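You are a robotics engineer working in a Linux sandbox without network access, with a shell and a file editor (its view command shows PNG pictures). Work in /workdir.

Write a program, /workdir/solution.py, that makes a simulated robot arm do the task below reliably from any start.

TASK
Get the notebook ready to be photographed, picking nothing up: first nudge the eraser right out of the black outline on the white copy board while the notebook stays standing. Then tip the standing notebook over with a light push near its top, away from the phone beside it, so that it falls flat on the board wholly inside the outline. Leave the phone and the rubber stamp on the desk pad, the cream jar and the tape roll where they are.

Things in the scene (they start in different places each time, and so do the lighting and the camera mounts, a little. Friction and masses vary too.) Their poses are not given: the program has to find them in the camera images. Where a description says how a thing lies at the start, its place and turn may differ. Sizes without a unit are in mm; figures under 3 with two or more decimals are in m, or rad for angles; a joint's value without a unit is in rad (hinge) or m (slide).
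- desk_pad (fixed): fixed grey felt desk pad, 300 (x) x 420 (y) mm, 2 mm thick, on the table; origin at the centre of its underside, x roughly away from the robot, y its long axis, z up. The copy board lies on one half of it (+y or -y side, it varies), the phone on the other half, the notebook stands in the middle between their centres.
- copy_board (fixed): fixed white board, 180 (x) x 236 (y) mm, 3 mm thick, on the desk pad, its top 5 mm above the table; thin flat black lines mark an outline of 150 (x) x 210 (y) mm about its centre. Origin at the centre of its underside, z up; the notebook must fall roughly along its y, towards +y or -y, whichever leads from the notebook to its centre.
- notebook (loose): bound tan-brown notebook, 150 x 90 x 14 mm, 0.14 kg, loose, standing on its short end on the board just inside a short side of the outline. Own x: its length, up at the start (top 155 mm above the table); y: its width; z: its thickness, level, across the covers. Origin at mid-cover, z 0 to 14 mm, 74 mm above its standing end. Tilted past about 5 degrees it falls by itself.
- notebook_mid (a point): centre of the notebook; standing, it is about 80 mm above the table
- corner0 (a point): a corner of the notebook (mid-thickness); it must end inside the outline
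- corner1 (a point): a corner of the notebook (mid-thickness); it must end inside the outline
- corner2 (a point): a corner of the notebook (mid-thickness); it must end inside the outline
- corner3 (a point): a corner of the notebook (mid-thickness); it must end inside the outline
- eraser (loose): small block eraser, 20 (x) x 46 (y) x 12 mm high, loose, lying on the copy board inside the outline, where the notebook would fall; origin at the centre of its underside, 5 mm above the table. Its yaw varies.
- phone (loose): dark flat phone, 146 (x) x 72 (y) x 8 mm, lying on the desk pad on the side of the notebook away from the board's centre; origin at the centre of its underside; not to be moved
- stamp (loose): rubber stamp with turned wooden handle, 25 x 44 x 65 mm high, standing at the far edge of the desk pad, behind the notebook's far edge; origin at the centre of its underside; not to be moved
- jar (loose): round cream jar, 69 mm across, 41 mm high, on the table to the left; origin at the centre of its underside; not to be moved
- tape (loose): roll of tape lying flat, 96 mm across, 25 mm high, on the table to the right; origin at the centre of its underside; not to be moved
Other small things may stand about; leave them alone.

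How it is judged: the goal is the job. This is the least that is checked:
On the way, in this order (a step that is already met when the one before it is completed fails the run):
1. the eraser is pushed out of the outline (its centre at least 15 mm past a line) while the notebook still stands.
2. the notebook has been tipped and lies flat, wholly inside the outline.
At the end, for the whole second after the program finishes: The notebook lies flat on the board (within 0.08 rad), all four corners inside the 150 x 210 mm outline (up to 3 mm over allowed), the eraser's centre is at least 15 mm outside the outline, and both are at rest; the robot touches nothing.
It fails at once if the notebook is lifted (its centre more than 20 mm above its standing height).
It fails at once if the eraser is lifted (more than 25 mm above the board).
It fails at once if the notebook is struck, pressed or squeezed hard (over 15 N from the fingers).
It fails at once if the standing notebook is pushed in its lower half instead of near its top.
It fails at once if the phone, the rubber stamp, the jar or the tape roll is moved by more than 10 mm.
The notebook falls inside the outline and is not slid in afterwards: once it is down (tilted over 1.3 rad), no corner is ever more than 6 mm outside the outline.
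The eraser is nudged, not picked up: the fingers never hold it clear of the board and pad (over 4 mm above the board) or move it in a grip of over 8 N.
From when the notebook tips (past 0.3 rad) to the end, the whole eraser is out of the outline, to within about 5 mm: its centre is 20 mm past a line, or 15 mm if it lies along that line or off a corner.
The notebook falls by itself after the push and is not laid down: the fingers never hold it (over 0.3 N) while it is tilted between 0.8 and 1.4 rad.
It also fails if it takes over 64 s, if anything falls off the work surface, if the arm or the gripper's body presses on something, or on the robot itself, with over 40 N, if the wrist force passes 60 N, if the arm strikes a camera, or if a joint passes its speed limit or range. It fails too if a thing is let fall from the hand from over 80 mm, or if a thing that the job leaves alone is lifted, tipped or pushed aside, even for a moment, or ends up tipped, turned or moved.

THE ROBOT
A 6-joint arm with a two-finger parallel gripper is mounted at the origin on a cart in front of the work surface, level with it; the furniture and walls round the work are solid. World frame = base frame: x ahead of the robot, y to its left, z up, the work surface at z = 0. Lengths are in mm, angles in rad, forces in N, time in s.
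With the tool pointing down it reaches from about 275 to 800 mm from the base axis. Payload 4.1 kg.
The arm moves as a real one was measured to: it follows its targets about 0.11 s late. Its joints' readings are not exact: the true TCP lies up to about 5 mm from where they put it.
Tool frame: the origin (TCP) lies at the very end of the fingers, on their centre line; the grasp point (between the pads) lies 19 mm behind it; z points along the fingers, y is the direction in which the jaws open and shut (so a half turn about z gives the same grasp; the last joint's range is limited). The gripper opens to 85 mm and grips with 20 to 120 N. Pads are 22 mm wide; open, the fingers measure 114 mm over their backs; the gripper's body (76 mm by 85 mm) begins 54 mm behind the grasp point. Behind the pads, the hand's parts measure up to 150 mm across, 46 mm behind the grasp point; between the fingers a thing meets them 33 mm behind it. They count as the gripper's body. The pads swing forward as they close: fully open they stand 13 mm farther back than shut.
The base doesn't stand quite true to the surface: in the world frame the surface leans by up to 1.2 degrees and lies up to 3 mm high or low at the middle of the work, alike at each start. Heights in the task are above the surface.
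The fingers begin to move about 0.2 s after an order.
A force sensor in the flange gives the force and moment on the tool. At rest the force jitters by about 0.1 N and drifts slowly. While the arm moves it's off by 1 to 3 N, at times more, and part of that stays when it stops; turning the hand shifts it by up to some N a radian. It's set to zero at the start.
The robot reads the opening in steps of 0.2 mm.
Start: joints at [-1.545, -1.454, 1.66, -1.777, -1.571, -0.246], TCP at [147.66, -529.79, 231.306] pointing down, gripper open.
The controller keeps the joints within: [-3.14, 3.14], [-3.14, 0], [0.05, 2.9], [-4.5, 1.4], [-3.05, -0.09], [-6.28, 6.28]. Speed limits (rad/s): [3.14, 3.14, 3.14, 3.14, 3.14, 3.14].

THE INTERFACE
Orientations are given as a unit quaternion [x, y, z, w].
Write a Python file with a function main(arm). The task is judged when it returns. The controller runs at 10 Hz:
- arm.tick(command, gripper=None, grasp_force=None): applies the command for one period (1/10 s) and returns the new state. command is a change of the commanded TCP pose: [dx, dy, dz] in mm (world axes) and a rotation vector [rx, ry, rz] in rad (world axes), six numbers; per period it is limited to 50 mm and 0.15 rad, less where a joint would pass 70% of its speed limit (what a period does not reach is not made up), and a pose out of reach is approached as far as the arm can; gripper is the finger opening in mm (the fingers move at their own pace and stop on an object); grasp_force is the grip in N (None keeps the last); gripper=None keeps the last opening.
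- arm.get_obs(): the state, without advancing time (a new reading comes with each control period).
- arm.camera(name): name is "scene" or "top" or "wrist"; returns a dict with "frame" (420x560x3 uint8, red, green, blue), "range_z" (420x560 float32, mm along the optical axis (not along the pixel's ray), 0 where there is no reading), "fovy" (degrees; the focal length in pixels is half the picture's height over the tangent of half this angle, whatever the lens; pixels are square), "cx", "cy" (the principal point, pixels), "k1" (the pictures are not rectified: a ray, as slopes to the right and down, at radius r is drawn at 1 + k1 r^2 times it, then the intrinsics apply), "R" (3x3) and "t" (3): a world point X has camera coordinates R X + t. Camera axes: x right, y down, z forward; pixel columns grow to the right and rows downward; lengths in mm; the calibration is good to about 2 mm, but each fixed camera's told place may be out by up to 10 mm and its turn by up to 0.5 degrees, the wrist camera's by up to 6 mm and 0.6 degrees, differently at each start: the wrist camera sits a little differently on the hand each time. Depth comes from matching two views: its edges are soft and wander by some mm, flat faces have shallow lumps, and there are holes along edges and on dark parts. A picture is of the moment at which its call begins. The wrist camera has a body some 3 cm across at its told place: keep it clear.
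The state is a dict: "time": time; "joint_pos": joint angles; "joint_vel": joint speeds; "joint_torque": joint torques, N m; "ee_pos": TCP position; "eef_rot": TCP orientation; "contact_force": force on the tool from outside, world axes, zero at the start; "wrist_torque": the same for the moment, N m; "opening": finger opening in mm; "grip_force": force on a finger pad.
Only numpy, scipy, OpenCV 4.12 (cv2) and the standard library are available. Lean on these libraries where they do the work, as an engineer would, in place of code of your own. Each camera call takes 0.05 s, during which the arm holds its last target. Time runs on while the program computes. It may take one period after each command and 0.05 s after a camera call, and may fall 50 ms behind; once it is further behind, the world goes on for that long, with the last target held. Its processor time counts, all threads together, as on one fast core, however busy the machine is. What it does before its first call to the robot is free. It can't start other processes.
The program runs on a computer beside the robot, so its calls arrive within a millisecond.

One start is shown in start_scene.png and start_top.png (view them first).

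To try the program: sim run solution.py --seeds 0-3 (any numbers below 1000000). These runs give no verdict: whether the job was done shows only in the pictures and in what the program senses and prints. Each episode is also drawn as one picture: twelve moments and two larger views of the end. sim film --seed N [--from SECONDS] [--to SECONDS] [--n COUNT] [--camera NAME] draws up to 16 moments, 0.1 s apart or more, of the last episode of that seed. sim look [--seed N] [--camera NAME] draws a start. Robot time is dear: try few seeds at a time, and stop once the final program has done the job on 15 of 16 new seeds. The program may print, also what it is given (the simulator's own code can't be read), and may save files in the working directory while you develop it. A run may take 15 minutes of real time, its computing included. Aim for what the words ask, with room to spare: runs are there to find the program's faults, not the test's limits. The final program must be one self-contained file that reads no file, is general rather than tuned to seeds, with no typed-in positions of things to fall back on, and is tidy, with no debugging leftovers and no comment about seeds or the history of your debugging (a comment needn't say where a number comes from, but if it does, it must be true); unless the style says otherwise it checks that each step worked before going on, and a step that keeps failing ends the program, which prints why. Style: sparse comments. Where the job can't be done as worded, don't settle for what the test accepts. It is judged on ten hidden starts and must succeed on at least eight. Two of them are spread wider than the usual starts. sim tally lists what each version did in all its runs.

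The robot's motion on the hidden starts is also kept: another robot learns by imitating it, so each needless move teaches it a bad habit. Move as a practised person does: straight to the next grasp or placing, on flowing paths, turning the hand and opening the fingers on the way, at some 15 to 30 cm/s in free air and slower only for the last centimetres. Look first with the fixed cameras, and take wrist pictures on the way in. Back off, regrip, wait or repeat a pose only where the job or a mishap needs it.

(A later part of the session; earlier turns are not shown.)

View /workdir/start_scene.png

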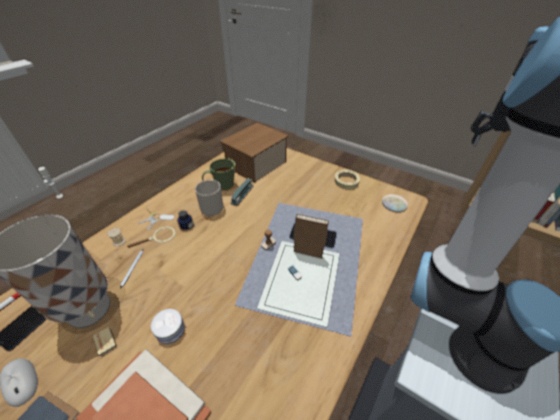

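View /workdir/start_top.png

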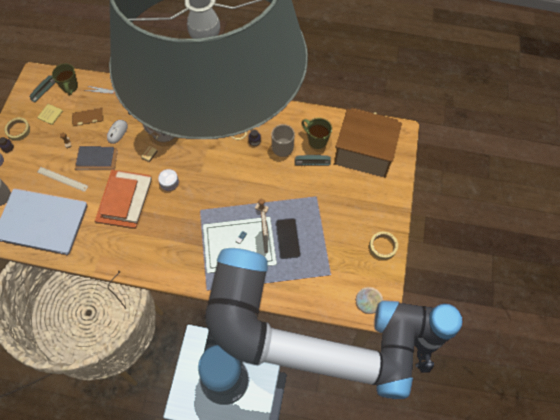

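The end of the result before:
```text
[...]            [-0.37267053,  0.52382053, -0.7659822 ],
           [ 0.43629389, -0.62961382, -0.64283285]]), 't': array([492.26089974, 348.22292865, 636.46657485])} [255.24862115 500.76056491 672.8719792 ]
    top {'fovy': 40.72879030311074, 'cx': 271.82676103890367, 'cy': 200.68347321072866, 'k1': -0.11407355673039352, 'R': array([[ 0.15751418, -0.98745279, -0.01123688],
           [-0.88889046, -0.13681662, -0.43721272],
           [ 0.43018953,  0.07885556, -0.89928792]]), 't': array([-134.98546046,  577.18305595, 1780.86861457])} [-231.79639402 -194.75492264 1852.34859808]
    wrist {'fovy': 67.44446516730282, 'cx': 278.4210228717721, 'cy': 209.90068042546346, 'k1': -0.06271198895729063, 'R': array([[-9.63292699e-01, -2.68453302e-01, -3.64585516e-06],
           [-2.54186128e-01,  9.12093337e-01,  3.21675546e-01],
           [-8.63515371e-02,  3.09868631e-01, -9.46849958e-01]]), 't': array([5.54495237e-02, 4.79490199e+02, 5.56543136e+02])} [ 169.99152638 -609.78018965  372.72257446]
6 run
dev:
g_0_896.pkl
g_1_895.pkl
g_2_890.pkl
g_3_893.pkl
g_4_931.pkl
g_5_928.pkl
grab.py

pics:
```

```bash
cd /workdir; cat > dev/v.py <<'E'
import numpy as np,cv2,pickle,glob
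def proj(c,X):
    f=210/np.tan(np.radians(c['fovy'])/2)
    P=X@c['R'].T+c['t'];p=P[...,:2]/P[...,2:];p=p*(1+c['k1']*(p**2).sum(-1,keepdims=True))
    return p*f+[c['cx'],c['cy']]
def cloud(c):
    f=210/np.tan(np.radians(c['fovy'])/2)
    v,u=np.mgrid[:420,:560];d=np.stack([(u-c['cx'])/f,(v-c['cy'])/f],-1);p=d.copy()
    for i in range(8):p=d/(1+c['k1']*(p**2).sum(-1,keepdims=True))
    z=c['range_z'][...,None];P=np.concatenate([p*z,z],-1)
    return (P-c['t'])@c['R']
if __name__=='__main__':
  rows=[]
  for f in sorted(glob.glob('dev/g_*')):
    d=pickle.load(open(f,'rb'));r=[]
    X,Y=np.mgrid[750:250:-1.5,300:-400:-1.5];G=np.stack([X,Y,X*0+5],-1)
    for n in('scene','top'):
        c=d[n];uv=proj(c,G).astype('f4');r.append(cv2.remap(c['frame'][...,::-1].copy(),uv,None,cv2.INTER_CUBIC))
        z=cloud(c)[...,2];h=cv2.applyColorMap(np.clip((z+15)*4,0,255).astype('u1'),cv2.COLORMAP_TURBO);h[c['range_z']==0]=0
        r.append(cv2.remap(h,uv,None,cv2.INTER_NEAREST))
    rows.append(np.hstack(r))
  cv2.imwrite('dev/a.png',np.vstack(rows))
E
python3 dev/v.py
```

View /workdir/dev/a.png

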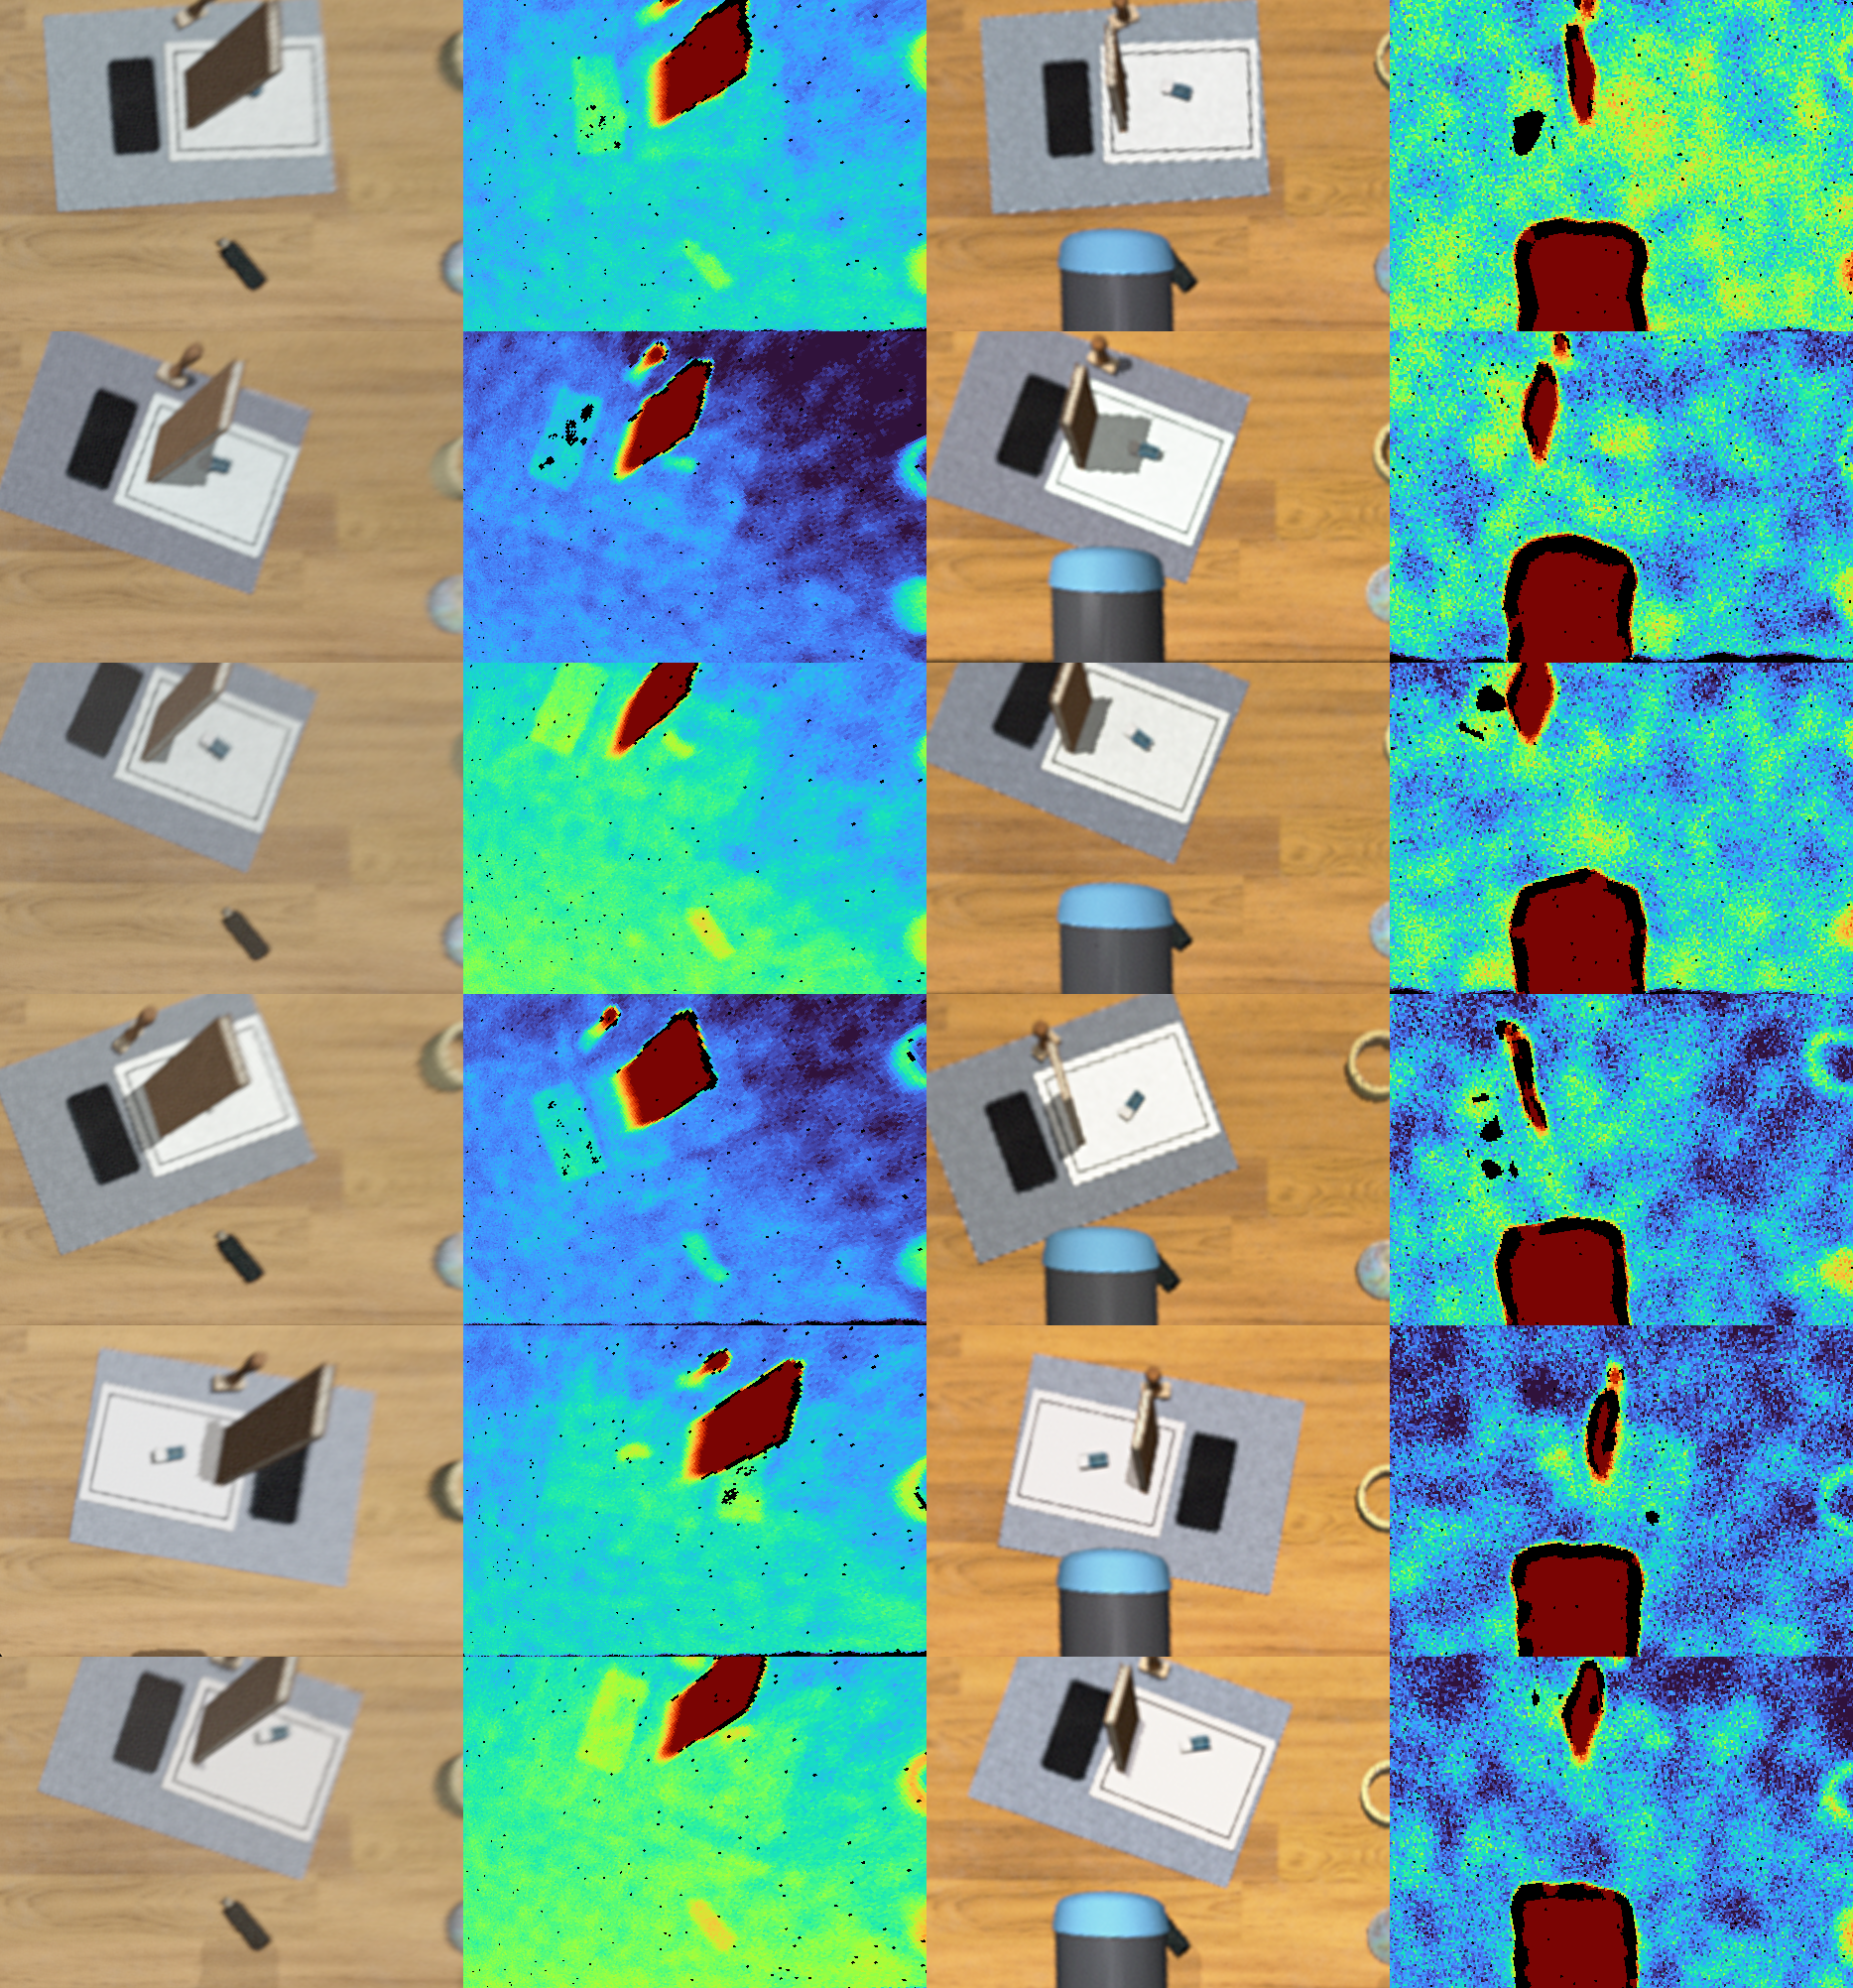

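```bash
cd /workdir; cat > dev/per.py <<'E'
import cv2
import numpy as np
from scipy import ndimage, optimize
from scipy.spatial.transform import Rotation
cv2.setNumThreads(1)
UP=np.array([0,0,1.])
BOARD = np.array([90.0, 118.0])
OUTLINE = np.array([75.0, 105.0])
class View:
    def __init__(self, shot):
        self.rgb, self.depth = shot["frame"], shot["range_z"]
        self.R, self.t = np.asarray(shot["R"]), np.asarray(shot["t"])
        f = self.depth.shape[0] / 2 / np.tan(np.radians(shot["fovy"]) / 2)
        self.f, self.c, self.k1 = f, np.array([shot["cx"], shot["cy"]]), shot["k1"]
        self.eye = -self.R.T @ self.t
    def project(self, pts):
        cam = pts @ self.R.T + self.t
        ray = cam[..., :2] / np.maximum(cam[..., 2:], 1)
        r2 = np.minimum((ray ** 2).sum(-1, keepdims=True), 2)
        return (ray * (1 + self.k1 * r2) * self.f + self.c).astype(np.float32), cam[..., 2]
    def cloud(self, step=1):
        rows, cols = np.nonzero(self.depth[::step, ::step])
        rows, cols = rows * step, cols * step
        seen = (np.c_[cols, rows] - self.c) / self.f
        ray = seen
        for _ in range(4):
            ray = seen / (1 + self.k1 * (ray ** 2).sum(1, keepdims=True))
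        return (np.c_[ray, np.ones(len(ray))] * self.depth[rows, cols, None] - self.t) @ self.R
    def sample(self, pts):
        uv, z = self.project(pts)
        rgb = cv2.remap(self.rgb, uv, None, cv2.INTER_LINEAR).astype(np.float32)
        d = cv2.remap(self.depth, uv, None, cv2.INTER_NEAREST)
        return rgb, np.where(d > 0, (1 - d / z) * (self.eye[2] - pts[..., 2]), np.nan)

def coarse_board(views):
    cell=4.
    x,y=np.mgrid[200:900:cell,-450:450:cell]
    grid=np.stack([x,y,np.full_like(x,5)],-1)
    num=np.zeros(x.shape,'f4');den=num.copy()
    for v in views:
        rgb,h=v.sample(grid)
        ok=np.abs(h)<35
        w=rgb.min(-1); w/=np.percentile(w[ok],98)
        num+=np.minimum(w,1)*ok;den+=ok
    white=np.where(den>0,num/np.maximum(den,1),0.6).astype('f4')
    best=(-1,)
    mid=(x.shape[1]/2,x.shape[0]/2)
    inner=(59,45);outer=(67,57)
    for deg in range(-60,61,3):
        M=cv2.getRotationMatrix2D(mid,deg,1)
        im=cv2.warpAffine(white,M,x.shape[::-1],borderValue=.6)
        a=cv2.blur(im,inner);b=cv2.blur(im,outer)
        s=a-b
        _,m,_,loc=cv2.minMaxLoc(s)
        if m>best[0]:
            c,r=cv2.invertAffineTransform(M)@[*loc,1]
            best=(m,200+r*cell,-450+c*cell,np.radians(-deg))
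    return best
if __name__=='__main__':
    import glob,pickle,time
    for f in sorted(glob.glob('dev/g_*')):
        d=pickle.load(open(f,'rb'));t=time.time()
        vs=[View(d[n]) for n in('scene','top')]
        print(np.round(coarse_board(vs),3),time.time()-t,np.round(coarse_board(vs[:1]),3),np.round(coarse_board(vs[1:]),3))
E
python3 dev/per.py
cat > dev/look.py <<'E'
import sys;sys.path.insert(0,'/workdir/dev')
E
cat dev/per.py | sed '/^if __name__/,$d' > dev/look.py; cat >> dev/look.py <<'E'
import pickle,os
def main(arm):
    o=arm.get_obs()
    d={n:arm.camera(n) for n in ("scene","top","wrist")}
    vs=[View(d[n]) for n in('scene','top')]
    _,x,y,a=coarse_board(vs)
    P=vs[0].cloud(2); u=np.array([np.cos(a),np.sin(a),0]);v=np.cross(UP,u);c=np.array([x,y,5])
    Q=P-c;m=(abs(Q@u)<70)&(abs(Q@v)<130)&(Q[:,2]>60)&(Q[:,2]<170)
    s=-np.sign(np.median(Q[m]@v));v=v*s
    print(x,y,a,s)
    p=o['ee_pos'].copy();R=Rotation.from_quat(o['eef_rot'])
    yaw=np.arctan2(*R.as_matrix()[1::-1,0])
    shots=[]
    def go(q,yw,n):
        nonlocal p,yaw
        w=np.diff((1-np.cos(np.linspace(0,np.pi,n+1)))/2)
        for k in w: arm.tick([*((q-p)*k),0,0,(yw-yaw)*k],gripper=0)
        p,yaw=q,yw
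        for i in range(3):ob=arm.tick([0]*6)
        shots.append((arm.camera('wrist'),ob)); print(ob['ee_pos']-q,ob['opening'],ob['contact_force'],ob['joint_pos'])
    yw=a+s*np.pi/2
    go(c+[0,0,220],yw,40)
    go(c+v*30+[0,0,140],yw,10)
    go(c+v*30+[0,0,50],yw,10)
    go(c+v*30+[0,0,200],yw,10)
    go(c-v*110+[0,0,200],yw,10)
    d['shots']=shots;d['obs']=o
    pickle.dump(d,open('/workdir/dev/l_%d_%d.pkl'%(x,y),'wb'))
E
```

```text
[ 8.30e-02  6.00e+02 -1.18e+02  0.00e+00] 0.0886528491973877 [ 6.70000e-02  5.42195e+02 -1.18571e+02  5.20000e-02] [ 8.90000e-02  5.97699e+02 -1.07651e+02  5.20000e-02]
[ 7.20000e-02  5.33124e+02 -5.72290e+01  1.04700e+00] 0.0806574821472168 [ 7.20000e-02  5.30479e+02 -1.17870e+01 -3.67000e-01] [ 8.30000e-02  5.53909e+02 -6.92290e+01  1.04700e+00]
[ 8.40000e-02  6.33335e+02 -5.96600e+01  1.04700e+00] 0.06152176856994629 [ 7.30000e-02  5.84301e+02 -4.05880e+01  1.04700e+00] [ 9.70000e-02  6.38799e+02 -5.81960e+01  1.04700e+00]
[ 9.10000e-02  5.94175e+02 -1.29850e+01  3.14000e-01] 0.06734204292297363 [ 6.40000e-02  5.21716e+02 -5.37400e+01  7.85000e-01] [ 1.09000e-01  5.87898e+02 -6.61200e+00  3.14000e-01]
[7.50000e-02 5.73412e+02 7.65500e+01 1.04700e+00] 0.06576037406921387 [7.00000e-02 5.71412e+02 7.30860e+01 1.04700e+00] [7.80000e-02 5.75412e+02 8.00140e+01 1.04700e+00]
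[ 7.50000e-02  5.71328e+02 -1.17444e+02 -3.67000e-01] 0.06348013877868652 [ 6.90000e-02  5.51944e+02 -7.71770e+01  3.14000e-01] [ 8.40000e-02  5.71328e+02 -1.17444e+02 -3.67000e-01]
```

```bash
cd /workdir; sed -i 's/num+=np.minimum(w,1)\*ok/num+=np.clip((w-.78)\/.14,0,1)*ok/; s/np.maximum(den,1),0.6)/np.maximum(den,1),0.3)/; s/borderValue=.6/borderValue=0/' dev/per.py dev/look.py; python3 dev/per.py
```

```text
[ 2.15e-01  6.00e+02 -8.20e+01  0.00e+00] 0.06823110580444336 [ 1.8200e-01  5.9981e+02 -7.1491e+01  5.2000e-02] [ 2.32000e-01  5.96443e+02 -8.36840e+01  5.20000e-02]
[ 1.58000e-01  5.52885e+02 -2.03880e+01 -3.67000e-01] 0.07515621185302734 [ 1.97000e-01  5.30479e+02 -1.17870e+01 -3.67000e-01] [ 1.89000e-01  5.51452e+02 -2.41220e+01 -3.67000e-01]
[ 2.05000e-01  6.31571e+02 -1.63160e+01 -3.67000e-01] 0.05943179130554199 [ 2.19000e-01  6.18934e+02 -1.57500e+01 -3.67000e-01] [ 2.15000e-01  6.31571e+02 -1.63160e+01 -3.67000e-01]
[ 2.12000e-01  5.91059e+02 -1.20890e+01  3.67000e-01] 0.05997323989868164 [ 1.65000e-01  5.96227e+02 -1.43890e+01  3.67000e-01] [ 2.29000e-01  5.86662e+02 -2.80800e+00  3.14000e-01]
[ 2.07000e-01  5.48951e+02  4.31610e+01 -2.09000e-01] 0.058620452880859375 [ 2.10000e-01  5.53695e+02  4.62420e+01 -2.09000e-01] [ 2.20000e-01  5.41126e+02  4.48250e+01 -2.09000e-01]
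[ 2.1100e-01  5.8423e+02 -8.3835e+01 -3.6700e-01] 0.07344388961791992 [ 1.99000e-01  5.96866e+02 -8.44010e+01 -3.67000e-01] [ 2.28000e-01  5.82796e+02 -8.75690e+01 -3.67000e-01]
```

```bash
cd /workdir; sim run dev/look.py --seeds 3-4; cat > dev/w.py <<'E'
import sys;sys.path.insert(0,'dev')
from v import *
rows=[]
for f in sorted(glob.glob('dev/l_*')):
    d=pickle.load(open(f,'rb'))
    S=[d['wrist']]+[s[0] for s in d['shots']]
    S=[S[0],S[1],S[2],S[5]]
    rows.append(np.hstack([c['frame'][...,::-1] for c in S]))
    r=[]
    for c in S:
        z=cloud(c)[...,2];h=cv2.applyColorMap(np.clip((z+10)*6,0,255).astype('u1'),cv2.COLORMAP_TURBO);h[c['range_z']==0]=0;r.append(h)
    rows.append(np.hstack(r))
cv2.imwrite('dev/a.png',np.vstack(rows))
E
python3 dev/w.py
```

View /workdir/dev/a.png

```text
seed 3: ran (11.2 s)
  peaks (forces smoothed over 0.04 s; joint_speed as a share of its limit): {'wrist_N': 0.9, 'joint_speed': 0.2}
  printed:
    600.0 -82.0 0.0 -1.0
    [-0.01491841 -0.00030693 -0.00899783] 0.0 [-0.26272341 -1.08739614 -0.39772788] [-0.358956 -1.318656  1.514208 -1.766328 -1.5708    1.21182 ]
    [-0.01637151  0.00169649 -0.00020834] 0.0 [ 0.90718228 -0.61076133 -0.43939468] [-0.405888 -1.253412  1.641576 -1.958904 -1.570812  1.164924]
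    [-0.01517082  0.00475142 -0.00458395] 0.0 [ 0.26223136 -1.08183072 -0.33095817] [-0.405888 -1.151676  1.756236 -2.175288 -1.5708    1.1649  ]
    [ 0.01843532 -0.00969085 -0.0126789 ] 0.0 [ 0.0356881  -1.09799517 -1.09053622] [-0.405888 -1.297164  1.538832 -1.8126   -1.5708    1.164912]
    [-0.0055663  -0.0101673   0.00044035] 0.0 [ 0.38264501 -0.86057572 -0.42596032] [-0.178368 -1.319892  1.568076 -1.818984 -1.5708    1.39236 ]
seed 4: ran (11.2 s)
  peaks (forces smoothed over 0.04 s; joint_speed as a share of its limit): {'wrist_N': 0.9, 'joint_speed': 0.24}
  printed:
    584.2297017728366 -83.83512102062389 -0.3665191429188092 -1.0
    [-0.01011651 -0.00373707 -0.01328728] 0.0 [-0.4609193   2.91580711  0.09840287] [-0.371568 -1.355016  1.559904 -1.775664 -1.5708    1.565724]
    [-0.00879647  0.00265301  0.00669118] 0.0 [-0.49509454  3.52275051 -0.14163577] [-0.424008 -1.311816  1.71948  -1.978404 -1.5708    1.513332]
    [-0.01114444  0.00371286  0.00218336] 0.0 [-0.26228829  2.99512636  0.64102313] [-0.424008 -1.204344  1.8357   -2.202096 -1.5708    1.513308]
    [ 0.02498289 -0.0125946  -0.00906081] 0.0 [-0.64854739  3.76178056 -0.3150439 ] [-0.424008 -1.358184  1.61628  -1.82904  -1.5708    1.513308]
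    [-0.0173193  -0.00889061 -0.0103995 ] 0.0 [-0.19275473  2.71313672 -0.36421946] [-0.18624  -1.265316  1.496796 -1.802256 -1.5708    1.751004]
seed 3 drawn, picture: /workdir/pics/film_8_3.png
seed 4 drawn, picture: /workdir/pics/film_8_4.png
2 run
```

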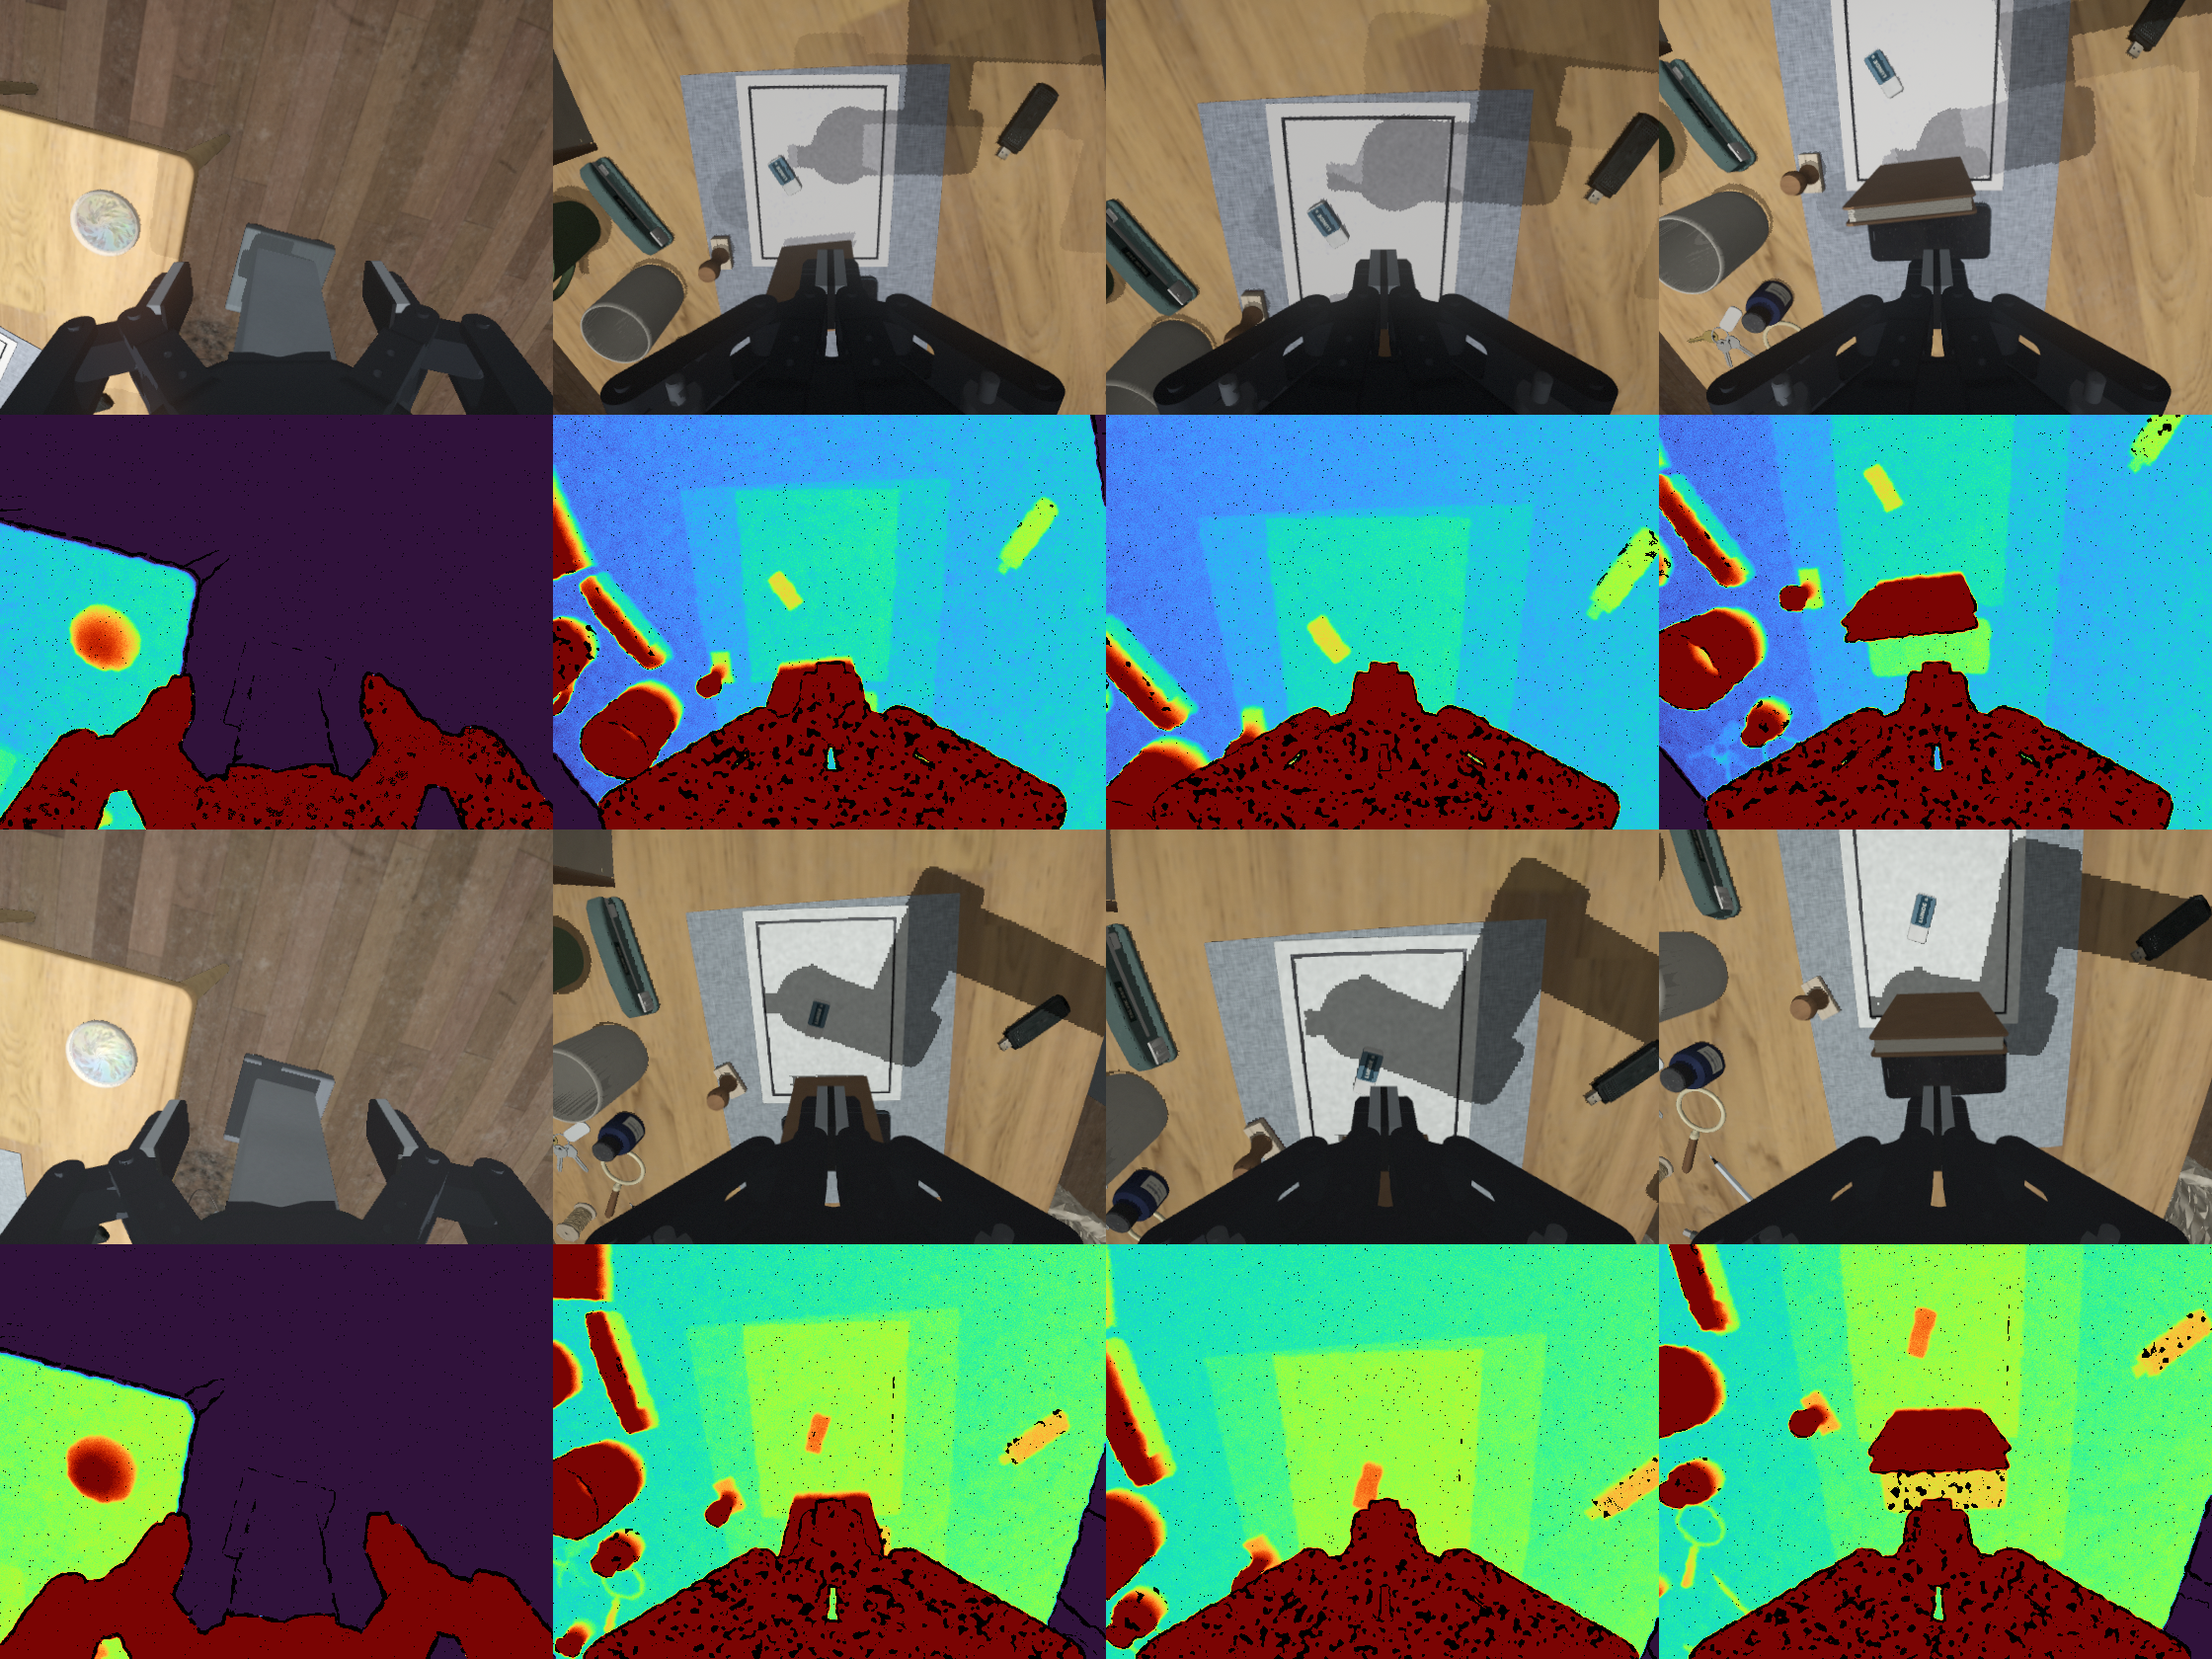

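```bash
cd /workdir; cat > dev/t.py <<'E'
import sys;sys.path.insert(0,'dev')
from per import *
import glob,pickle
rows=[]
for f in sorted(glob.glob('dev/l_*')):
    d=pickle.load(open(f,'rb'));print(f)
    for i,(c,o) in enumerate(d['shots']):
        v=View(c);P=v.cloud();R=Rotation.from_quat(o['eef_rot']).as_matrix()
        T=(P-o['ee_pos'])@R
        m=(abs(T[:,0])<30)&(abs(T[:,1])<25)&(T[:,2]>-45)&(T[:,2]<15)
        F=T[m]
        tip=np.percentile(F[:,2],99.5); k=F[(F[:,2]>tip-12)&(F[:,2]<tip-3)]
        b=P[(abs(T[:,1])<50)&(T[:,0]>0)&(T[:,0]<70)&(P[:,2]<30)];
        print(i,len(F),'tipz',tip.round(2),'x',np.median(k[:,0]).round(2),'y',np.percentile(k[:,1],[2,50,98]).round(2),'board',np.median(b[:,2]).round(2),((v.eye-o['ee_pos'])@R).round(1))
        if i==1:
            ims=[]
            for a in (0,1):
                im=np.full((600,600,3),255,'u1')
                for g in range(0,600,100): im[g]=200;im[:,g]=200
                for p in F: cv2.circle(im,(int(300+p[a]*10),int(450+p[2]*10)),1,(0,0,0),-1)
                cv2.circle(im,(300,450),4,(0,0,255),-1);ims.append(im)
            ims.append(cv2.resize(np.clip(c['frame'][235:335,232:332,::-1]*2.,0,255).astype('u1'),(600,600),interpolation=0))
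            rows.append(np.hstack(ims))
cv2.imwrite('dev/a.png',np.vstack(rows))
E
python3 dev/t.py
```

View /workdir/dev/a.png

View /workdir/pics/film_8_3.png

```text
dev/l_584_-83.pkl
0 3663 tipz 6.77 x 11.25 y [-13.66   1.    17.28] board 4.11 [  83.    -0.  -141.4]
1 3981 tipz 9.17 x 9.6 y [-14.29   1.24  16.56] board 4.08 [  83.    -0.  -141.4]
2 3939 tipz 10.96 x 9.1 y [-18.22   1.25  16.82] board 3.9 [  83.    -0.  -141.4]
3 3841 tipz 6.35 x 11.28 y [-12.73   1.21  15.67] board 4.21 [  83.    -0.  -141.4]
4 3783 tipz 6.47 x 11.48 y [-13.28   0.74  15.36] board 3.85 [  83.    -0.  -141.4]
dev/l_600_-82.pkl
0 2771 tipz 5.71 x 7.9 y [-2.022e+01  1.000e-02  1.751e+01] board 10.77 [  83.    -0.  -141.4]
1 2835 tipz 3.53 x 8.87 y [-10.04   2.2   17.04] board 10.66 [  83.    -0.  -141.4]
2 2814 tipz 12.49 x 3.04 y [-19.39   2.88  18.73] board 10.55 [  83.1   -0.  -141.4]
3 2828 tipz 5.91 x 5.89 y [-13.88   2.29  18.42] board 10.74 [  83.    -0.  -141.4]
4 2764 tipz 8.95 x 5.0 y [-13.05   0.53  15.39] board 10.88 [  83.    -0.  -141.4]
```

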